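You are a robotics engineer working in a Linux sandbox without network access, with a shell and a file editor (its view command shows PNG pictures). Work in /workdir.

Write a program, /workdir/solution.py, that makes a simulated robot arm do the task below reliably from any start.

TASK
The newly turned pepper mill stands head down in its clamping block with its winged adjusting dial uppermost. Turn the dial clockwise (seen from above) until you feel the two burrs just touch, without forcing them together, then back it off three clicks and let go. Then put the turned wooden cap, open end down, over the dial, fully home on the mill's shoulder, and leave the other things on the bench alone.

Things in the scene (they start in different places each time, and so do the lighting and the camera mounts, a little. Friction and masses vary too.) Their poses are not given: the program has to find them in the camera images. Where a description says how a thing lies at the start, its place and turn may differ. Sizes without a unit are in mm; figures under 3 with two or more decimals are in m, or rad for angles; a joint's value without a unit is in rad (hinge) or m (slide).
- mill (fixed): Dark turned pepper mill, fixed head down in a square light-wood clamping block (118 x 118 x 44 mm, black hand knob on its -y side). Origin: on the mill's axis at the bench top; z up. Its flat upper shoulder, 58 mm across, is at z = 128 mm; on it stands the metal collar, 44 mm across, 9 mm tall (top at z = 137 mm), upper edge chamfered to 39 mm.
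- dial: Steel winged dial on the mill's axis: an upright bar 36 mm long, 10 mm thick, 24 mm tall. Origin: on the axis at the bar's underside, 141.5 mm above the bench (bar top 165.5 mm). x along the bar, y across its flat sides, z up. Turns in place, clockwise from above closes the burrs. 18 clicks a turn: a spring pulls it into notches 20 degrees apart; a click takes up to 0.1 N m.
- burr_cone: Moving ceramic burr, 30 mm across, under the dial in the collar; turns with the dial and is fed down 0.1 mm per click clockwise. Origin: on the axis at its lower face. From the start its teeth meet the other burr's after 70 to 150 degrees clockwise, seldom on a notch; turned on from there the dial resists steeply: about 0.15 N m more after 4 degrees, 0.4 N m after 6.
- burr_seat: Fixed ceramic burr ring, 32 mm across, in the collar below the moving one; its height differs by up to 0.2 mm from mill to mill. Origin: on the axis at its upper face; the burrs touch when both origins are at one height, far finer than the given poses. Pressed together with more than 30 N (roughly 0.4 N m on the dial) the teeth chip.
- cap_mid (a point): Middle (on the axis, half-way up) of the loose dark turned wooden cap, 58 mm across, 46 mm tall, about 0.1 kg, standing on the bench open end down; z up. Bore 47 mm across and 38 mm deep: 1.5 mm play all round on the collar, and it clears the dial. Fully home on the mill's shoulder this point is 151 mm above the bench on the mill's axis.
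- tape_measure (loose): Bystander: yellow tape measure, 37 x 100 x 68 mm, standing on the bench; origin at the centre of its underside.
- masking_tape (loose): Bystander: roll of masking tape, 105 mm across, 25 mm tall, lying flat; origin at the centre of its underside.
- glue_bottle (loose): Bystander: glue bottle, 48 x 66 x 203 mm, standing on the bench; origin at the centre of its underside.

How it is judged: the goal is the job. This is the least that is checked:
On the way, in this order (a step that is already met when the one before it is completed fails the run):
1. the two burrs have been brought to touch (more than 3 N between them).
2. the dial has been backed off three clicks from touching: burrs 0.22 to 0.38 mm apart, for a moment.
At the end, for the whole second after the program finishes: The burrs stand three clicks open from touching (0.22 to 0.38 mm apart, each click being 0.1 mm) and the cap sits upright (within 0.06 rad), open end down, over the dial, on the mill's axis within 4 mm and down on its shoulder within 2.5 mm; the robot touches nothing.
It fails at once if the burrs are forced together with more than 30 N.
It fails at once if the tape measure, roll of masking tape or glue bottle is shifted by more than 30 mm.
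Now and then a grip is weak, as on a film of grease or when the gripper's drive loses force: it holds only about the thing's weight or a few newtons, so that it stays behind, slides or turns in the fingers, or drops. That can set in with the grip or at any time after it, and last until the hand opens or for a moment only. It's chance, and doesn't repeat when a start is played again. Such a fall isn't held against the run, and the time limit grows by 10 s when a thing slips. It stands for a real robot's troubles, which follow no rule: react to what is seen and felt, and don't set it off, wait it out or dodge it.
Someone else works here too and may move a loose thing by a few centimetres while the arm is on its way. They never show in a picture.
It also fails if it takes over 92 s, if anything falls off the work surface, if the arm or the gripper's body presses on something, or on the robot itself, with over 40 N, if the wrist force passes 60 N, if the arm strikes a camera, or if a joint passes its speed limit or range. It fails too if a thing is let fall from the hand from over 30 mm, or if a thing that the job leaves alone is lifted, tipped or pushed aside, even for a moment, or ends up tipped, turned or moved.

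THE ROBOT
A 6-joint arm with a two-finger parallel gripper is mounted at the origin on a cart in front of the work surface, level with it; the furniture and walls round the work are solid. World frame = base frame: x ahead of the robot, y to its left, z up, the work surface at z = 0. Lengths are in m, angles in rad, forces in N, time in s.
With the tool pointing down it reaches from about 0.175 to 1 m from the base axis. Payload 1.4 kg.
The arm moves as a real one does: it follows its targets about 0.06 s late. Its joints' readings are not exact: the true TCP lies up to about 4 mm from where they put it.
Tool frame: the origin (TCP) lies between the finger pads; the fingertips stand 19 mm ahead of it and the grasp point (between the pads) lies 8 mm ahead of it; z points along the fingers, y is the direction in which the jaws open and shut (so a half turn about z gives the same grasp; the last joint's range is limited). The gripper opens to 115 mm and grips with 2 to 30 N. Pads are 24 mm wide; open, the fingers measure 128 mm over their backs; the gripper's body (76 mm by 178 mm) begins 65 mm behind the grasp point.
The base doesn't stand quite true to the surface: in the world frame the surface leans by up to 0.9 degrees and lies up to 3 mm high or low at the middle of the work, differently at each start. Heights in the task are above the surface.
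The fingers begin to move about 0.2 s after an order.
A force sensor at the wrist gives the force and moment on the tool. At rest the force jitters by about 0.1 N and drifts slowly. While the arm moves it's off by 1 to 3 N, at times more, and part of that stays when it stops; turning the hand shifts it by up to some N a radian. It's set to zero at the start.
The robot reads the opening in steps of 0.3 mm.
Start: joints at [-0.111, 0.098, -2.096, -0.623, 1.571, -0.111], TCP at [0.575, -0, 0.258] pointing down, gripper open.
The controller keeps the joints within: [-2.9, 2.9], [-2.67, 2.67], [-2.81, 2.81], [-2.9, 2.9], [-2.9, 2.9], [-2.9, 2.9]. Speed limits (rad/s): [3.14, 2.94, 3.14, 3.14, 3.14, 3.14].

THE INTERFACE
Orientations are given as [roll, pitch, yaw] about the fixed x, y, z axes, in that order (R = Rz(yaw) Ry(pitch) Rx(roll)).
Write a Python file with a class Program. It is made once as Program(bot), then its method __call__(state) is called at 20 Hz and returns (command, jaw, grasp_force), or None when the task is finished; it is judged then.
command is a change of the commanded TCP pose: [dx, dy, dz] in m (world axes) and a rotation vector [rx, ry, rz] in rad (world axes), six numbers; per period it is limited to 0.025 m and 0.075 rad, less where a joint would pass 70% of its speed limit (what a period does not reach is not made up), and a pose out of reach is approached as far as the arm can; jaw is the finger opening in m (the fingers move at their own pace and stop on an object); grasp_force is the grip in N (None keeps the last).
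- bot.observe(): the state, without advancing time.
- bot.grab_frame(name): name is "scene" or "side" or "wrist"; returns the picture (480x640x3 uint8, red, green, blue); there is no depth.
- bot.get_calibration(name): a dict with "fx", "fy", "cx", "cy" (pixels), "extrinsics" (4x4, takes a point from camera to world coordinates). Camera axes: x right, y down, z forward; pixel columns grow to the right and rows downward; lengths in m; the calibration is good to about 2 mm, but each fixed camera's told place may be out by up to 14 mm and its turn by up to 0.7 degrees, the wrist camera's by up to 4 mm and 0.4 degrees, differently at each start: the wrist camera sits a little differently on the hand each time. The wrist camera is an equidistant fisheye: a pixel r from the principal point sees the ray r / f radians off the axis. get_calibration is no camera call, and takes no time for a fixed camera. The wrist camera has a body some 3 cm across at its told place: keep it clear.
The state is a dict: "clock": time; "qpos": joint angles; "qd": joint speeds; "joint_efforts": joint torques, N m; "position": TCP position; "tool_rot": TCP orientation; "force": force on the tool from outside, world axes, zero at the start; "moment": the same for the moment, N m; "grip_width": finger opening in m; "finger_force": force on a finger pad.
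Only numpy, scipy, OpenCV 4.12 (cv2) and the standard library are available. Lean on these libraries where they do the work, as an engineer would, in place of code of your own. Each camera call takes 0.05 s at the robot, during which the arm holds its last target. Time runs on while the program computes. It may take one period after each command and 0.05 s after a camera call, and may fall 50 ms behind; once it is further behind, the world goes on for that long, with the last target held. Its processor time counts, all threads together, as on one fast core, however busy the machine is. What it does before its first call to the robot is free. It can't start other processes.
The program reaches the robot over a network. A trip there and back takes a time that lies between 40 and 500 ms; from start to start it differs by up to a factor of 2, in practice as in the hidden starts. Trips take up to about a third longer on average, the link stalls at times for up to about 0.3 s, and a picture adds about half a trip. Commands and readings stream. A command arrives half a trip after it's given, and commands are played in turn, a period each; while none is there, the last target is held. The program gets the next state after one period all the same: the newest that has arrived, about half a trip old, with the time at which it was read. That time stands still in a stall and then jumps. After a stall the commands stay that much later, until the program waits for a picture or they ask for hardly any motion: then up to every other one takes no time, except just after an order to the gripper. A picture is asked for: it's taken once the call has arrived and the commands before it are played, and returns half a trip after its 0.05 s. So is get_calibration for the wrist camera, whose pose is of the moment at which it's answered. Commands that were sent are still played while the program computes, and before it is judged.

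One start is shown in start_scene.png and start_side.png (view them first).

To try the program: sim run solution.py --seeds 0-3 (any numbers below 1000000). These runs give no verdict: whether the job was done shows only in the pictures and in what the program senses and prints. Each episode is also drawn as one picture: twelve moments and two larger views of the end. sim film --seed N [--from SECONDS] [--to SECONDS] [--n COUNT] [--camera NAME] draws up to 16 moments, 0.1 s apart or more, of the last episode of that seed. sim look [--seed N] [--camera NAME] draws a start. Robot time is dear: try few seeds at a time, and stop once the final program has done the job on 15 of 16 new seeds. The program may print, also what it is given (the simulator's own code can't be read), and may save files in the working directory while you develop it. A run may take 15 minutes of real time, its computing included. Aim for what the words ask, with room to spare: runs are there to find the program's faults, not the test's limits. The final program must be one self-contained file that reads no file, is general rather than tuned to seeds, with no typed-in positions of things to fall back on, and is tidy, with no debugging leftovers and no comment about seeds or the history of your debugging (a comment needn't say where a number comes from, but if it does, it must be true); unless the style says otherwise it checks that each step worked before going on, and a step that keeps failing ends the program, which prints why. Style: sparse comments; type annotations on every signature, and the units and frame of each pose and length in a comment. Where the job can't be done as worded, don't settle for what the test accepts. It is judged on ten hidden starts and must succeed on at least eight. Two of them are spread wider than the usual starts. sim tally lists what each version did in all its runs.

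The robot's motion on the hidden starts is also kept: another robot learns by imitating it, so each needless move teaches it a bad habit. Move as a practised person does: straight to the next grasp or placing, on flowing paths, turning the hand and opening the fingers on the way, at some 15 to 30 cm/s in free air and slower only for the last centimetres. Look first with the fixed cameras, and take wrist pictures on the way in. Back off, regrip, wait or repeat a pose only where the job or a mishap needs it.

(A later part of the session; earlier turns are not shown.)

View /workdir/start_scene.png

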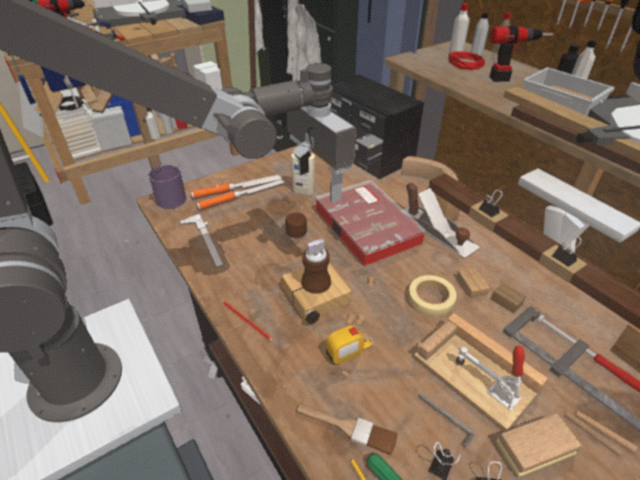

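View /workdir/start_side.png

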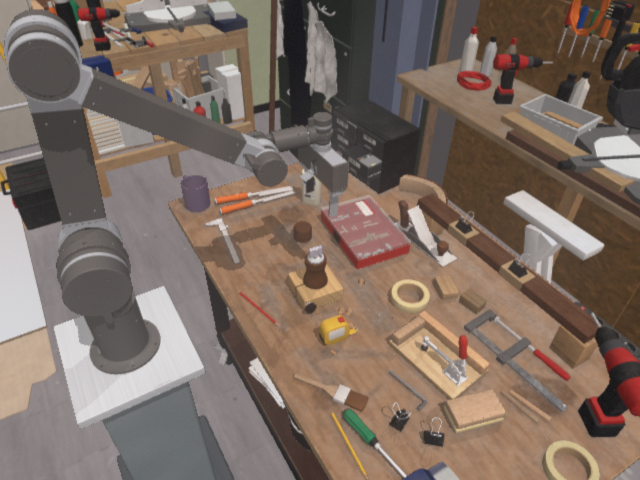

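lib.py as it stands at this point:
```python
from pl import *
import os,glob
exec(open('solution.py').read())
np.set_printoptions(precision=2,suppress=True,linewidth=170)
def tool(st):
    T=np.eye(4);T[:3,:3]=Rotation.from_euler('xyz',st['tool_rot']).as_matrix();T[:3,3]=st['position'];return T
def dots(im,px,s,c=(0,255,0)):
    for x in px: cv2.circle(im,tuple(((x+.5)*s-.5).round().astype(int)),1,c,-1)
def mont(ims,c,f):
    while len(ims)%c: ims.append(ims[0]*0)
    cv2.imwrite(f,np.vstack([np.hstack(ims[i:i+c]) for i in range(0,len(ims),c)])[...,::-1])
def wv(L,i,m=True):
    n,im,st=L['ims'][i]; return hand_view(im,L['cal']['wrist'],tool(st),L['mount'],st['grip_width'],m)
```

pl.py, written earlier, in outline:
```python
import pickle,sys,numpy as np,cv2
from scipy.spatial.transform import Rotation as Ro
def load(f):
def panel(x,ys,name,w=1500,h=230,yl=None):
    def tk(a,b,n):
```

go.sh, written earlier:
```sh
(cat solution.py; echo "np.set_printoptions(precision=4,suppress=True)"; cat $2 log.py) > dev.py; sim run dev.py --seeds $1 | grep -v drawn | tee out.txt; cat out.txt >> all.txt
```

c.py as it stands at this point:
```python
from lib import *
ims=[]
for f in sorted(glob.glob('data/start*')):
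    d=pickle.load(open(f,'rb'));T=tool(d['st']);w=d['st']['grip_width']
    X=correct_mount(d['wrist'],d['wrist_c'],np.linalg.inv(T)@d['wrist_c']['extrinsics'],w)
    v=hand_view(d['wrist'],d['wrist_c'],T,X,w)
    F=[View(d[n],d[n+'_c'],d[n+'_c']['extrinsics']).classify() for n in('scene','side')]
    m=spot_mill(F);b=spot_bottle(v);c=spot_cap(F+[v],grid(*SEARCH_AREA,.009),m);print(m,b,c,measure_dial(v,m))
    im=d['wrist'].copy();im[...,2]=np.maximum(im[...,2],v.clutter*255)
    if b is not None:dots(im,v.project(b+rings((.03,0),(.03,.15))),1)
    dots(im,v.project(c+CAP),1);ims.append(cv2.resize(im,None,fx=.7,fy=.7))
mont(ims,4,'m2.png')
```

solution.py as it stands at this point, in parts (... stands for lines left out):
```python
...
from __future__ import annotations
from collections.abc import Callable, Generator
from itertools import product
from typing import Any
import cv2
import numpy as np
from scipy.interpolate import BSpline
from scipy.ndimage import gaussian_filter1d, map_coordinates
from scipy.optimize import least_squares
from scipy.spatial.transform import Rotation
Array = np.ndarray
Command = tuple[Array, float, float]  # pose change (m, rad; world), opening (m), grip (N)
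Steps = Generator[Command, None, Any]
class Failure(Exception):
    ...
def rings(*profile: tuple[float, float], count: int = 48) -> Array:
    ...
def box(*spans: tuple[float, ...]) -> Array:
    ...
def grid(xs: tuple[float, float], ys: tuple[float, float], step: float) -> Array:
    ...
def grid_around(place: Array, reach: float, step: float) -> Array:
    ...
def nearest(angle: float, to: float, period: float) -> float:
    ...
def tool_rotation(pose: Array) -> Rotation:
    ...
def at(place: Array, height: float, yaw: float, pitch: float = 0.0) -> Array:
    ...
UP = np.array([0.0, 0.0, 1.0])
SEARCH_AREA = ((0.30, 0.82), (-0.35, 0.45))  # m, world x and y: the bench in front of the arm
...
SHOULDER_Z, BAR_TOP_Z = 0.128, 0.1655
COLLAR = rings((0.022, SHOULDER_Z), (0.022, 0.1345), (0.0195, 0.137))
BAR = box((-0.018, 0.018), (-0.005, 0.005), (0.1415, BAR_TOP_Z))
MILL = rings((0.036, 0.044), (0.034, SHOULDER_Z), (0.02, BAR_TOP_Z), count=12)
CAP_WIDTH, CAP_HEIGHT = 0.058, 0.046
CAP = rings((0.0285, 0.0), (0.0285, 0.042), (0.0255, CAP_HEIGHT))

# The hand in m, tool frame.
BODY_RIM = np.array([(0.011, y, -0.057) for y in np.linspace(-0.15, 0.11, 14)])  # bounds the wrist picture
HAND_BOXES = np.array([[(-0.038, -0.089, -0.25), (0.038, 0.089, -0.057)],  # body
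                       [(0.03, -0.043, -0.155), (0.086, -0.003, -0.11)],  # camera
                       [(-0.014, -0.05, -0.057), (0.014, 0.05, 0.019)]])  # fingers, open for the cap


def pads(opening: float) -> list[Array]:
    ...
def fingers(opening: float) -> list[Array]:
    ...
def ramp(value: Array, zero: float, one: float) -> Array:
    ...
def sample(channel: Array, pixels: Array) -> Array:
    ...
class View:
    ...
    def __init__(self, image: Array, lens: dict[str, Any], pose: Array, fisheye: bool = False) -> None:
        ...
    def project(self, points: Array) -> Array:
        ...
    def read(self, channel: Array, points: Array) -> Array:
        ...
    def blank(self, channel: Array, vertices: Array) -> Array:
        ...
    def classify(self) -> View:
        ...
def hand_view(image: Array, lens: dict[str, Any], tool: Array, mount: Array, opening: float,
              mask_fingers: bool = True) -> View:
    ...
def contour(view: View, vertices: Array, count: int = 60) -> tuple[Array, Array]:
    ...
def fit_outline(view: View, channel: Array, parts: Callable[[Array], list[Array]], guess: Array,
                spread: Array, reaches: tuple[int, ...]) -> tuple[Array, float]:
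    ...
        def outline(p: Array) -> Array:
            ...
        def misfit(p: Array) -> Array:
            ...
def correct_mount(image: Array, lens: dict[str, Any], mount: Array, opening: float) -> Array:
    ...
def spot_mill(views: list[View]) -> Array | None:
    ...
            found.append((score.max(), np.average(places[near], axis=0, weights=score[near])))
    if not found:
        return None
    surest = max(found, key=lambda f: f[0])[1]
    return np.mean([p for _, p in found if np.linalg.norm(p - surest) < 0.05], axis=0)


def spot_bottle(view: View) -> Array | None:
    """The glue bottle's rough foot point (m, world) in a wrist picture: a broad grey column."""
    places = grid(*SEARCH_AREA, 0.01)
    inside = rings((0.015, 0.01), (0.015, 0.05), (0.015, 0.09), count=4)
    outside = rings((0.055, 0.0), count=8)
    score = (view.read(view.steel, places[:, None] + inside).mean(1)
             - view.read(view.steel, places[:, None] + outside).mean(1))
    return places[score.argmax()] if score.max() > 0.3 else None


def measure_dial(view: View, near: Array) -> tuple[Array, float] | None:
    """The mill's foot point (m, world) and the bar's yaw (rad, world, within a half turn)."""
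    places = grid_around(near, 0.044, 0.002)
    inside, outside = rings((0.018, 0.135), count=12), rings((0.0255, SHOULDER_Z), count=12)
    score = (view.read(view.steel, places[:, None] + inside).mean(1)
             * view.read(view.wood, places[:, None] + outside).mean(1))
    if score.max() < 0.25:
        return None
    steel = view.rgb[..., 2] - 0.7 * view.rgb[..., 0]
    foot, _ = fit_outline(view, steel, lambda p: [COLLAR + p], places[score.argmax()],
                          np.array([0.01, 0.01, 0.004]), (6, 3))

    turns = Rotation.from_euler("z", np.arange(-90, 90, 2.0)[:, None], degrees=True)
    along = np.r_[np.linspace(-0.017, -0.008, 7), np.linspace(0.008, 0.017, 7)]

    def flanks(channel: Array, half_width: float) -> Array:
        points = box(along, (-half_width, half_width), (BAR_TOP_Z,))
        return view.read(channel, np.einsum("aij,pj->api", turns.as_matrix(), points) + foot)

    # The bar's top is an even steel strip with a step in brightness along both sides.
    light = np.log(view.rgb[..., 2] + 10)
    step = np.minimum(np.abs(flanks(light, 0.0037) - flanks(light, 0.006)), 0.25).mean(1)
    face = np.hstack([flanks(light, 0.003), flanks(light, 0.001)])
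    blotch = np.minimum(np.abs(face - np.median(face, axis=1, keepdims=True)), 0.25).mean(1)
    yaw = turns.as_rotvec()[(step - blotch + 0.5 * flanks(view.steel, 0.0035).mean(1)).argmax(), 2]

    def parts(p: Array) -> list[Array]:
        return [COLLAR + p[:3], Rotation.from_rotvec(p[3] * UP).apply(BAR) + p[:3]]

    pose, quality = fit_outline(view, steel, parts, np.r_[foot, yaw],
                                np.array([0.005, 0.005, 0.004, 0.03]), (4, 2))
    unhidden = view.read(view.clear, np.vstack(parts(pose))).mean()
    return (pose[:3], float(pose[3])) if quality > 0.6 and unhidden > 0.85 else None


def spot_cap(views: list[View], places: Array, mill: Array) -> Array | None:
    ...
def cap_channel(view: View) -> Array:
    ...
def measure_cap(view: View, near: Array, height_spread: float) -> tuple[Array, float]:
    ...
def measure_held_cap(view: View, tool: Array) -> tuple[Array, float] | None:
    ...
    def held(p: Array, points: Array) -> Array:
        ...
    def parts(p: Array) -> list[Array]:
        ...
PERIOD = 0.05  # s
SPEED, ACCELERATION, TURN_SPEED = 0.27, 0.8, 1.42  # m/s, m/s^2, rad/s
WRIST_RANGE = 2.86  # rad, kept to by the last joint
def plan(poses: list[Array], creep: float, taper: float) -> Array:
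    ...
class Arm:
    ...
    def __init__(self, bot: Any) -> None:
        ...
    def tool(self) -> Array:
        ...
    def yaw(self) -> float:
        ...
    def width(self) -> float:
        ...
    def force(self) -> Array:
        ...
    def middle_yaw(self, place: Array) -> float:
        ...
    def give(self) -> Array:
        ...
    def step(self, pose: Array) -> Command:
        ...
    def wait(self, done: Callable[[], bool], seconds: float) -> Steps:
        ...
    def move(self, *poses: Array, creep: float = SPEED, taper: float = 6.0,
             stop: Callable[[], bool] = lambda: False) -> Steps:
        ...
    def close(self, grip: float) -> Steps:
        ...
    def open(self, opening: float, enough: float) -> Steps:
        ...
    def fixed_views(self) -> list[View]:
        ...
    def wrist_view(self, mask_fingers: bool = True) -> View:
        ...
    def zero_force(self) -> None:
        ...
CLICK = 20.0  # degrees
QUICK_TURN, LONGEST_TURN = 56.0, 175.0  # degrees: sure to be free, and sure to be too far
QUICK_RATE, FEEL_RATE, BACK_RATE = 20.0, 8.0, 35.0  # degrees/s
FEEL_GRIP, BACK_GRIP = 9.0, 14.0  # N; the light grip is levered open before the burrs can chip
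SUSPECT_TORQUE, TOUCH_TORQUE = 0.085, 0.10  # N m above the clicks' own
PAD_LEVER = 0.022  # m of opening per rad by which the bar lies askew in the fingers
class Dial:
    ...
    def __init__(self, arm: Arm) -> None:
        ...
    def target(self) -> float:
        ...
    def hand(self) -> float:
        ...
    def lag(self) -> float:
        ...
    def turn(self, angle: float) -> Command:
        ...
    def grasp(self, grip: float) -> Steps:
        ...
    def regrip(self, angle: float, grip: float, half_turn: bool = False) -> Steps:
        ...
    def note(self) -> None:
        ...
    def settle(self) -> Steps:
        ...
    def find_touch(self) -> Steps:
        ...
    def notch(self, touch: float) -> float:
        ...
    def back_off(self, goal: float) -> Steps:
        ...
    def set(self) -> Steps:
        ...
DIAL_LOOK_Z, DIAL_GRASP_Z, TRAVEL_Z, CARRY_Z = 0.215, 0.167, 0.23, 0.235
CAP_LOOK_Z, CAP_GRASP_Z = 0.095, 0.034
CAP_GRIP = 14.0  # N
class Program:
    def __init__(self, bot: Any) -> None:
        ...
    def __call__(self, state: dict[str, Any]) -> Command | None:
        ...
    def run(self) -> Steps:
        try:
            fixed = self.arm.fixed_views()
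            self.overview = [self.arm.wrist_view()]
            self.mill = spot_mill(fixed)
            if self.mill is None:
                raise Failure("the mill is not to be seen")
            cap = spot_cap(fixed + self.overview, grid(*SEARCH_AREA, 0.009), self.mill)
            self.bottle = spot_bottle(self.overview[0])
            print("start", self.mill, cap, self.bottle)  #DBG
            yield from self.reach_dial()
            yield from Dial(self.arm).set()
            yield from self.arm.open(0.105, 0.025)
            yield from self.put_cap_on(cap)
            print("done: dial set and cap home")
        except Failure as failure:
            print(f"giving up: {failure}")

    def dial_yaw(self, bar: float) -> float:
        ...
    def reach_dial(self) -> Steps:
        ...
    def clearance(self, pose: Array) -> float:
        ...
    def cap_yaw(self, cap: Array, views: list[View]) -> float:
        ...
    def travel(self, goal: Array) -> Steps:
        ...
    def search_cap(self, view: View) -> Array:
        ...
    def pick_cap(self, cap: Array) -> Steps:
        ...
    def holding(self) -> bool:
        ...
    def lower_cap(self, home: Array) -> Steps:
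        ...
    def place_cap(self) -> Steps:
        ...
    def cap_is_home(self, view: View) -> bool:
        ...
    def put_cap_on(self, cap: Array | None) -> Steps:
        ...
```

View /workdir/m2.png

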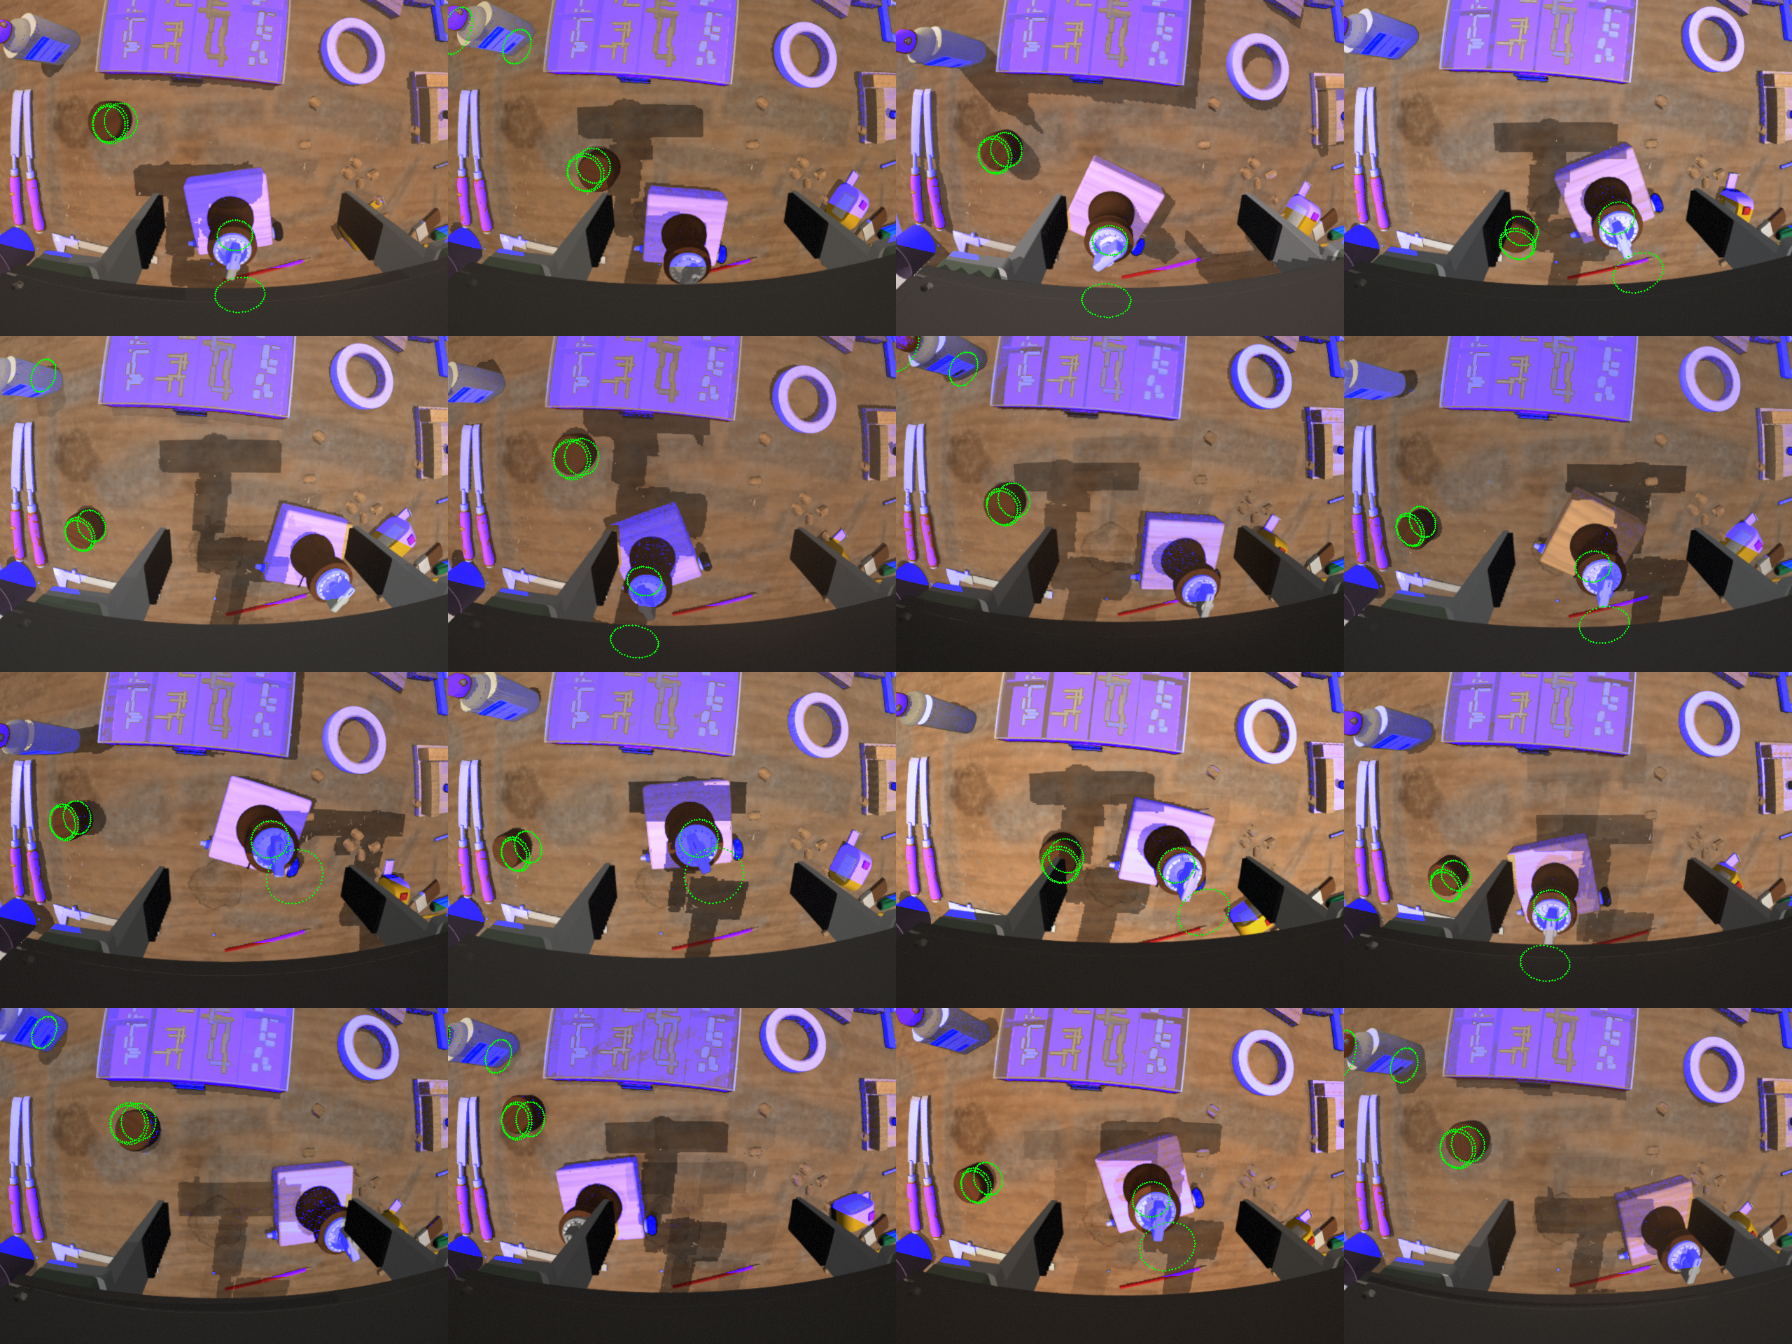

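```bash
cd /workdir; python - <<'E'
s=open('solution.py').read()
i=s.index("def spot_bottle");j=s.index("def measure_dial")
s=s[:i]+'''def spot_bottle(view: View, mill: Array) -> Array | None:
    """The glue bottle's rough foot point (m, world) in a wrist picture: a broad grey column."""
    places = grid(*SEARCH_AREA, 0.008)
    grey = view.blank(ramp(view.steel, 0.1, 0.4), MILL + mill)
    inside = rings((0.016, 0.005), (0.016, 0.04), (0.016, 0.08), count=6)
    toward = (view.pose[:3, 3] - places) * [1, 1, 0]
    toward /= np.linalg.norm(toward, axis=1, keepdims=True)
    before = places[:, None] + np.array([0.03, 0.04, 0.05, 0.06])[:, None] * toward[:, None]
    score = view.read(grey, places[:, None] + inside).mean(1) - 0.5 * view.read(grey, before).mean(1)
    return places[score.argmax()] if score.max() > 0.6 else None


'''+s[j:]
s=s.replace("spot_bottle(self.overview[0])","spot_bottle(self.overview[0], self.mill)").replace("(0.011, y, -0.057)","(0.0095, y, -0.057)").replace("unhidden > 0.85","unhidden > 0.75")
open('solution.py','w').write(s)
E
sed -i 's/spot_bottle(v)/spot_bottle(v,m)/' c.py; python c.py; bash go.sh 4-7
```

View /workdir/m2.png

```text
[ 0.47 -0.    0.  ] [0.74 0.31 0.  ] [0.62 0.18 0.  ] (array([0.48, 0.01, 0.  ]), -0.1567039012837629)
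[0.45 0.02 0.  ] [0.76 0.28 0.  ] [0.54 0.15 0.  ] None
[0.47 0.03 0.  ] [0.73 0.26 0.  ] [0.57 0.21 0.  ] (array([ 0.48,  0.04, -0.  ]), -0.8416303209326872)
[ 0.49 -0.04  0.  ] [0.76 0.29 0.  ] [0.43 0.1  0.  ] (array([ 0.5 , -0.03, -0.  ]), 0.3656128197221375)
[ 0.46 -0.11  0.  ] [0.76 0.31 0.  ] [0.5  0.25 0.  ] (array([ 0.47, -0.11,  0.  ]), -0.5487890431887545)
[0.46 0.05 0.  ] [0.75 0.34 0.  ] [0.62 0.16 0.  ] (array([ 0.47,  0.05, -0.  ]), 0.37525690980403104)
[ 0.45 -0.09  0.  ] [0.77 0.28 0.  ] [0.54 0.19 0.  ] (array([ 0.46, -0.08, -0.  ]), -0.06539633744956042)
[ 0.48 -0.01  0.  ] [0.76 0.31 0.  ] [0.51 0.28 0.  ] (array([ 0.49, -0.02,  0.  ]), -0.08969109145286577)
[ 0.56 -0.02  0.  ] [0.71 0.27 0.  ] [0.58 0.27 0.  ] (array([ 0.57, -0.03, -0.  ]), 0.03939228709777683)
[ 0.56 -0.02  0.  ] [0.76 0.26 0.  ] [0.53 0.27 0.  ] (array([ 0.57, -0.  , -0.  ]), 0.43492615957259545)
[ 0.52 -0.05  0.  ] [0.74 0.28 0.  ] [0.51 0.11 0.  ] (array([ 0.53, -0.05, -0.  ]), -0.2079049377094634)
[0.47 0.04 0.  ] [0.71 0.28 0.  ] [0.47 0.22 0.  ] (array([0.48, 0.04, 0.  ]), -0.13962634015954636)
[ 0.51 -0.11  0.  ] [0.78 0.32 0.  ] [0.62 0.15 0.  ] None
[0.5  0.13 0.  ] [0.76 0.3  0.  ] [0.63 0.25 0.  ] None
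[ 0.53 -0.04  0.  ] [0.77 0.28 0.  ] [0.53 0.24 0.  ] (array([ 0.53, -0.02, -0.  ]), -0.0595148591494317)
[ 0.45 -0.11  0.  ] [0.73 0.31 0.  ] [0.59 0.18 0.  ] (array([ 0.47, -0.12, -0.  ]), -0.025073808087056088)
seed 4: ran (24.14 s, 0.12 s of it while the program computed)
  peaks (forces smoothed over 0.04 s; joint_speed as a share of its limit): {'wrist_N': 26.06, 'joint_speed': 0.27}
  printed:
    start [0.4695 0.0396 0.    ] [0.471 0.217 0.   ] [0.708 0.29  0.   ]
    first (array([0.481 , 0.0408, 0.0026]), -0.13962634015954636)
    closer (array([0.4797, 0.0419, 0.0024]), -0.14219135021222898)
    stop at 105.3 lag 1.8 extra 0.105 torque 0.268
    burrs touch at 99.7 degrees; backing off 59.2 to the notch at 40.5
    yaw -48.64696425042734 -48.64696425042734 0.0 0.0055247806
    cap [0.4842 0.2196 0.0018] 0.8
    yaw -48.64696425042734 -48.64696425042734 0.0 0.007806087
    held [-0.0399 10.5242  2.4687] 0.8163265306122449 (0, 0.011000000000000003, 0)
    lowered [ 1.1938 -0.1555  1.7934] [-3.6022  0.4014 14.3143]
    home? [ 2.0578 -0.4368 -0.3127] 0.75 0.0
    done: dial set and cap home
    /workdir/data/run_217714167.pkl
seed 5: ran (24.48 s, 0.13 s of it while the program computed)
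  peaks (forces smoothed over 0.04 s; joint_speed as a share of its limit): {'wrist_N': 22.66, 'joint_speed': 0.27}
  printed:
    start [ 0.5235 -0.0468  0.    ] [0.507 0.109 0.   ] [0.74  0.282 0.   ]
    first (array([ 0.5311, -0.0454, -0.0018]), -0.2092007696554403)
    closer (array([ 0.5312, -0.0461, -0.0008]), -0.20319579672757354)
    stop at 107.2 lag 0.9 extra 0.143 torque 0.229
    burrs touch at 101.9 degrees; backing off 61.6 to the notch at 40.2
    yaw -51.89226156728814 -51.89226156728814 0.0 0.0
    cap [ 0.5177  0.1126 -0.0012] 0.7666666666666667
    yaw -51.89226156728814 -51.89226156728814 0.0 0.0034514773
    held [-0.1723  8.7418  3.4031] 0.6666666666666666 (0, 0.011000000000000003, 0)
    lowered [0.2919 0.1758 1.9912] [-8.5122  4.465   8.8965]
    home? [-2.6749  1.6365 -2.9596] 0.7166666666666667 0.0
    done: dial set and cap home
    /workdir/data/run_217714168.pkl
seed 6: ran (27.87 s, 0.13 s of it while the program computed)
  peaks (forces smoothed over 0.04 s; joint_speed as a share of its limit): {'wrist_N': 24.18, 'joint_speed': 0.44}
  printed:
    start [ 0.5068 -0.1055  0.    ] [0.615 0.145 0.   ] [0.78  0.322 0.   ]
    first None
    closer (array([ 0.5016, -0.1153,  0.0029]), 0.4523267346204432)
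    stop at 126.6 lag 2.7 extra 0.124 torque 0.282
    burrs touch at 119.8 degrees; backing off 59.1 to the notch at 60.8
    yaw -34.8335871453146 -34.8335871453146 0.0 0.0056396998
    cap [0.6135 0.1454 0.0023] 0.85
    yaw -34.8335871453146 -26.833587145314603 0.0 0.044769745
    held [0.0161 9.4252 2.6609] 0.7358490566037735 (0, 0.011000000000000003, 0)
    lowered [0.0311 0.3936 1.6398] [-4.5747  4.3676  5.5269]
    home? [-0.0363  0.5866 -0.6545] 0.7166666666666667 0.0
    done: dial set and cap home
    /workdir/data/run_217714166.pkl
seed 7: ran (27.07 s, 0.11 s of it while the program computed)
  peaks (forces smoothed over 0.04 s; joint_speed as a share of its limit): {'wrist_N': 12.86, 'joint_speed': 0.51}
  printed:
    start [0.4958 0.1303 0.    ] [0.642 0.253 0.   ] [0.764 0.298 0.   ]
    first None
    closer (array([0.504 , 0.1265, 0.0032]), 0.11329209878615291)
    stop at 124.7 lag 0.9 extra 0.130 torque 0.260
    burrs touch at 119.6 degrees; backing off 58.9 to the notch at 60.8
    yaw -54.25884088737424 -134.25884088737425 0.00562733870770616 0.03787953
    cap [ 0.6466  0.2516 -0.002 ] 0.5833333333333334
    yaw -134.25884088737425 -134.25884088737425 0.0078507440042083 0.13093549
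    held [6.6171 5.3713 3.2251] 0.7166666666666667 (0, 0.011000000000000003, 0)
    lowered [ 1.1033 -0.0026 -2.5532] [ 0.3003 -0.1608  1.961 ]
    home? [-0.3393 -1.0303 -1.6041] 0.7 0.0
    done: dial set and cap home
    /workdir/data/run_217714129.pkl
4 run
```

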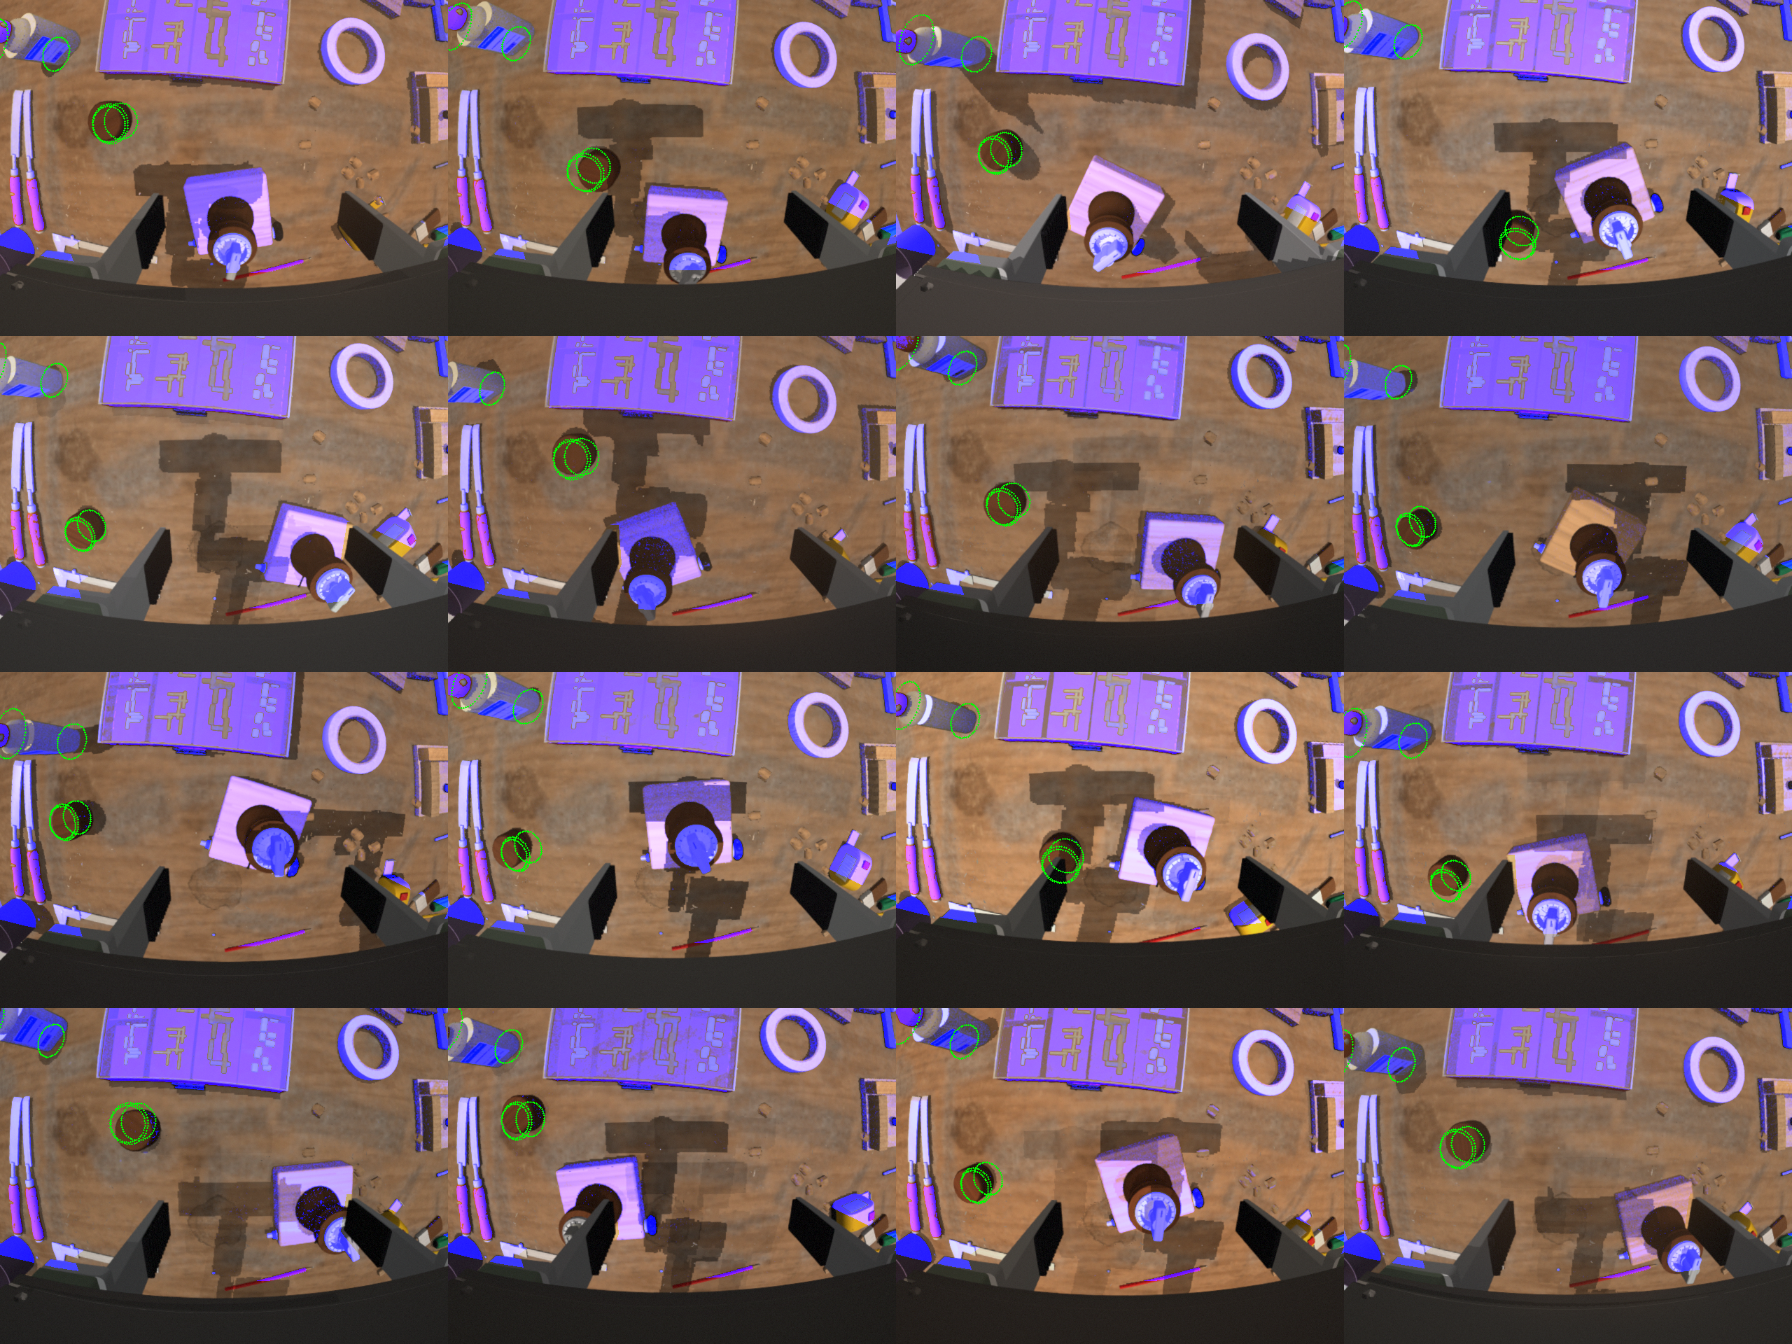

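```bash
cd /workdir; cat > tq.py <<'E'
from lib import *
import re
P=[]
for f in sys.argv[1:] or re.findall(r'/workdir/data/run.*pkl',open('out.txt').read()):
    L,o=load(f)
    k=np.where((o['open']==0)&(o['grip_width']<.02))[0]
    h=np.degrees(o['yaw'][k[0]]-o['yaw'][k]);lag=np.degrees((o['grip_width'][k]-o['grip_width'][k].min())/.022)
    e=h.argmax();a=h-lag
    M=o['moment'][k,2]
    old=(np.arange(len(a))<e)&(a>1)&(a<a[e]-15)
    tm=np.array([np.average(M[old],weights=np.exp(-.5*((a[old]-x+10)%20-10)**2)+1e-9) for x in a])
    s=h>h[e]-45;s[e+22:]=False
    P.append(panel(h[s],[M[s],tm[s],lag[s]/20,(M-tm)[s]*(np.arange(len(a))[s]<=e)],f,950,330,(-.2,.4)))
while len(P)%2:P.append(P[0]*0)
cv2.imwrite('m1.png',np.vstack([np.hstack(P[i:i+2]) for i in range(0,len(P),2)]))
E
python tq.py; python -c "
from pl import *
cv2.imwrite('m2.png',np.hstack([full('data/run_%s.pkl'%x)[:1150] for x in (217714167,217714129)]))"
```

View /workdir/m1.png

View /workdir/m2.png

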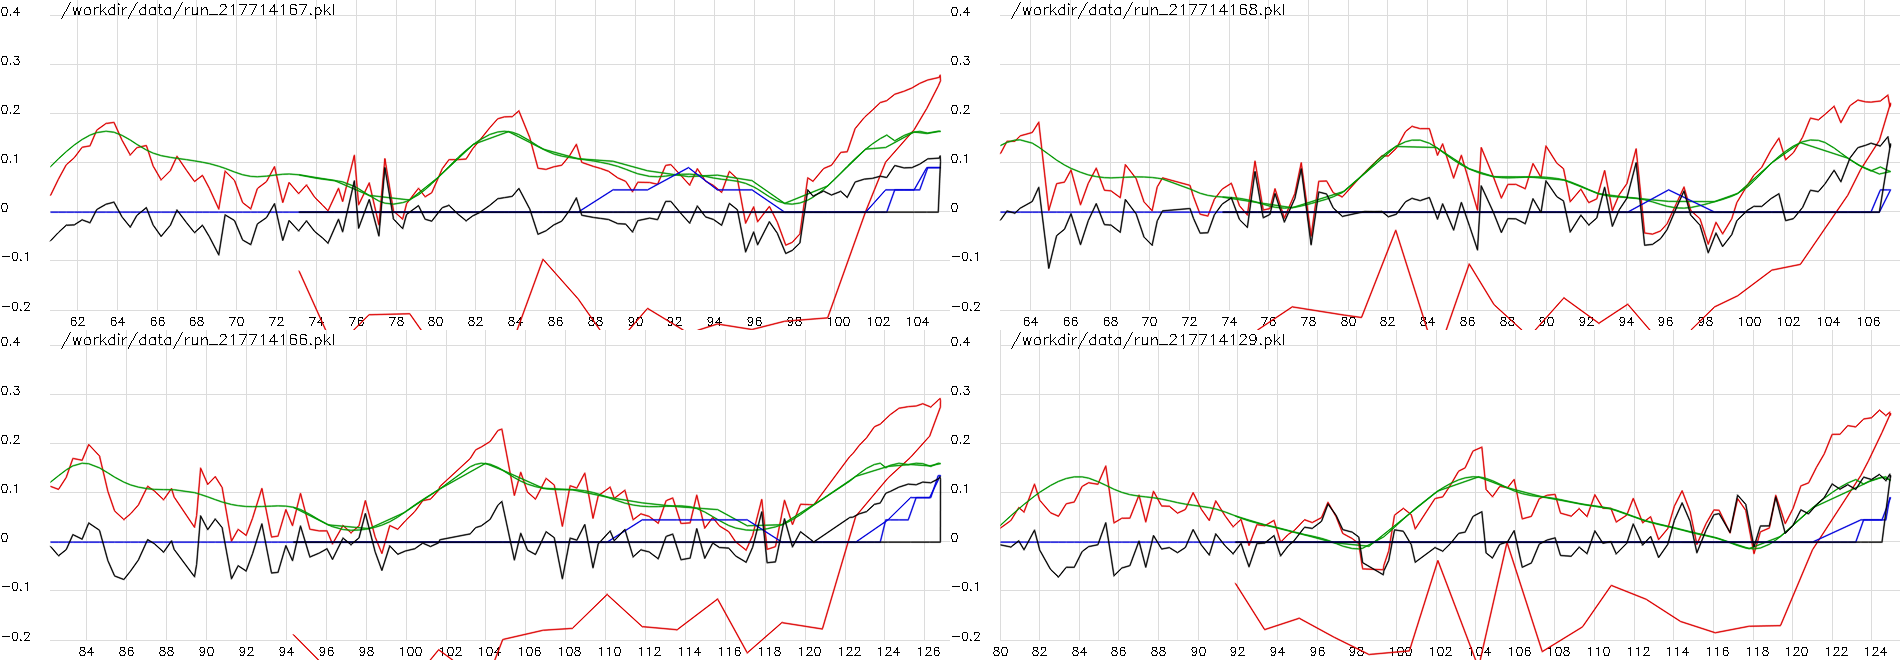

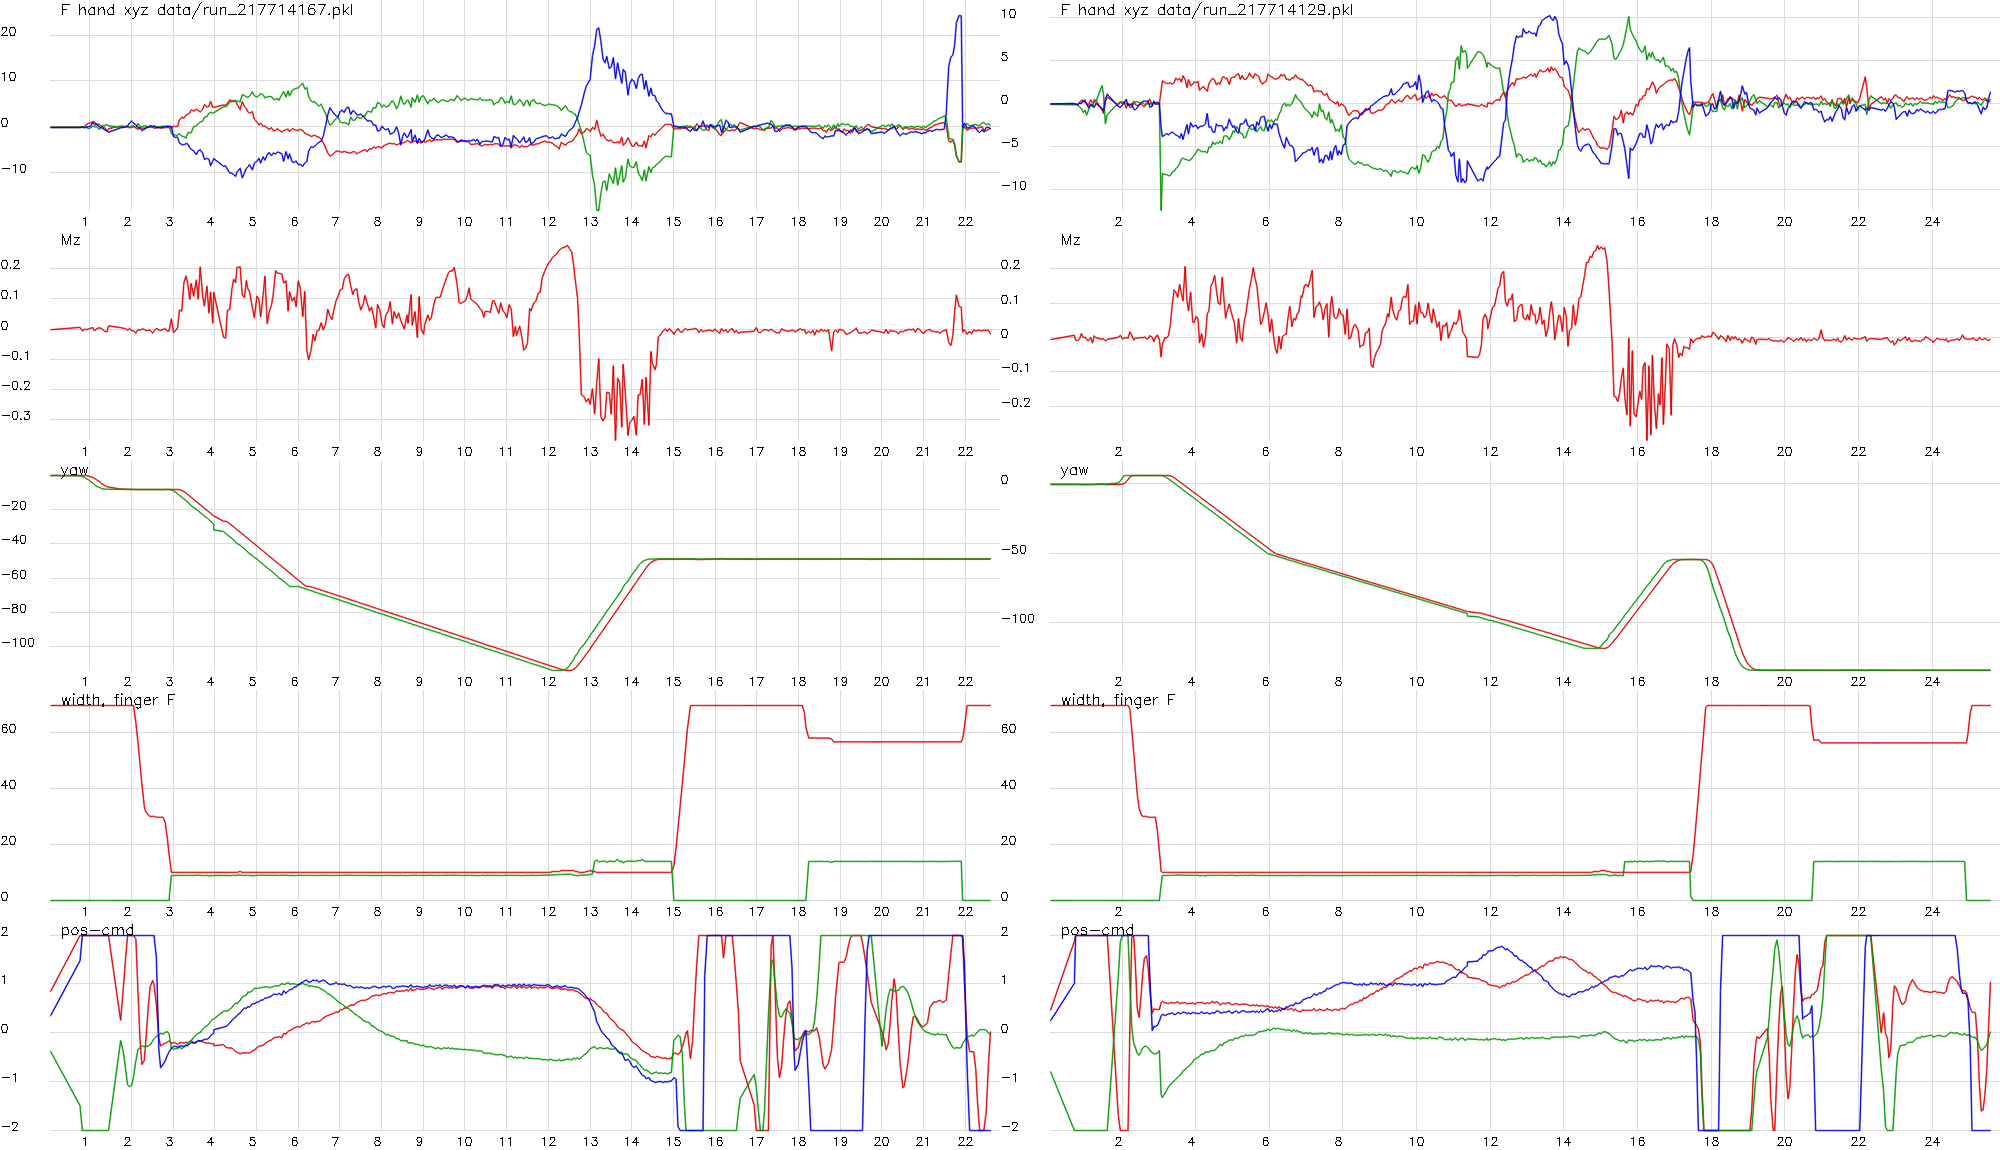

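```bash
cd /workdir; cat > x.py <<'E'

def _set(self):
    yield from self.grasp(FEEL_GRIP)
    self.bar_width = self.arm.width
    touch = yield from self.find_touch()
    for _ in range(45):
        yield self.turn(.4)
    yield from self.settle()
    print(touch,self.hand,self.lag,self.arm.state['moment'])
    self.arm.wrist_view()
    for _ in range(25):
        yield self.turn(-1)
    raise Failure('test over')
Dial.set=_set
E
bash go.sh 6-7 x.py; python tq.py
```

View /workdir/m1.png

```text
seed 6: ran (20.73 s, 0.12 s of it while the program computed)
  peaks (forces smoothed over 0.04 s; joint_speed as a share of its limit): {'wrist_N': 11.19, 'joint_speed': 0.44}
  printed:
    start [ 0.5068 -0.1055  0.    ] [0.615 0.145 0.   ] [0.78  0.322 0.   ]
    first None
    closer (array([ 0.5016, -0.1153,  0.0028]), 0.4501667997174386)
    stop at 126.2 lag 1.8 extra 0.123 torque 0.280
    120.31039264374263 144.3046187564704 16.266792674486922 [ 0.2497 -0.2765  0.4365]
    giving up: test over
    /workdir/data/run_217792343.pkl
seed 7: ran (20.16 s, 0.11 s of it while the program computed)
  peaks (forces smoothed over 0.04 s; joint_speed as a share of its limit): {'wrist_N': 14.72, 'joint_speed': 0.23}
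  printed:
    start [0.4958 0.1303 0.    ] [0.642 0.253 0.   ] [0.764 0.298 0.   ]
    first None
    closer (array([0.504 , 0.1265, 0.0032]), 0.11329209878615291)
    stop at 124.7 lag 0.9 extra 0.130 torque 0.260
    119.61686132965652 142.72220704683247 17.170503378625074 [-0.0346  0.1435  0.4506]
    giving up: test over
    /workdir/data/run_217792297.pkl
2 run
```

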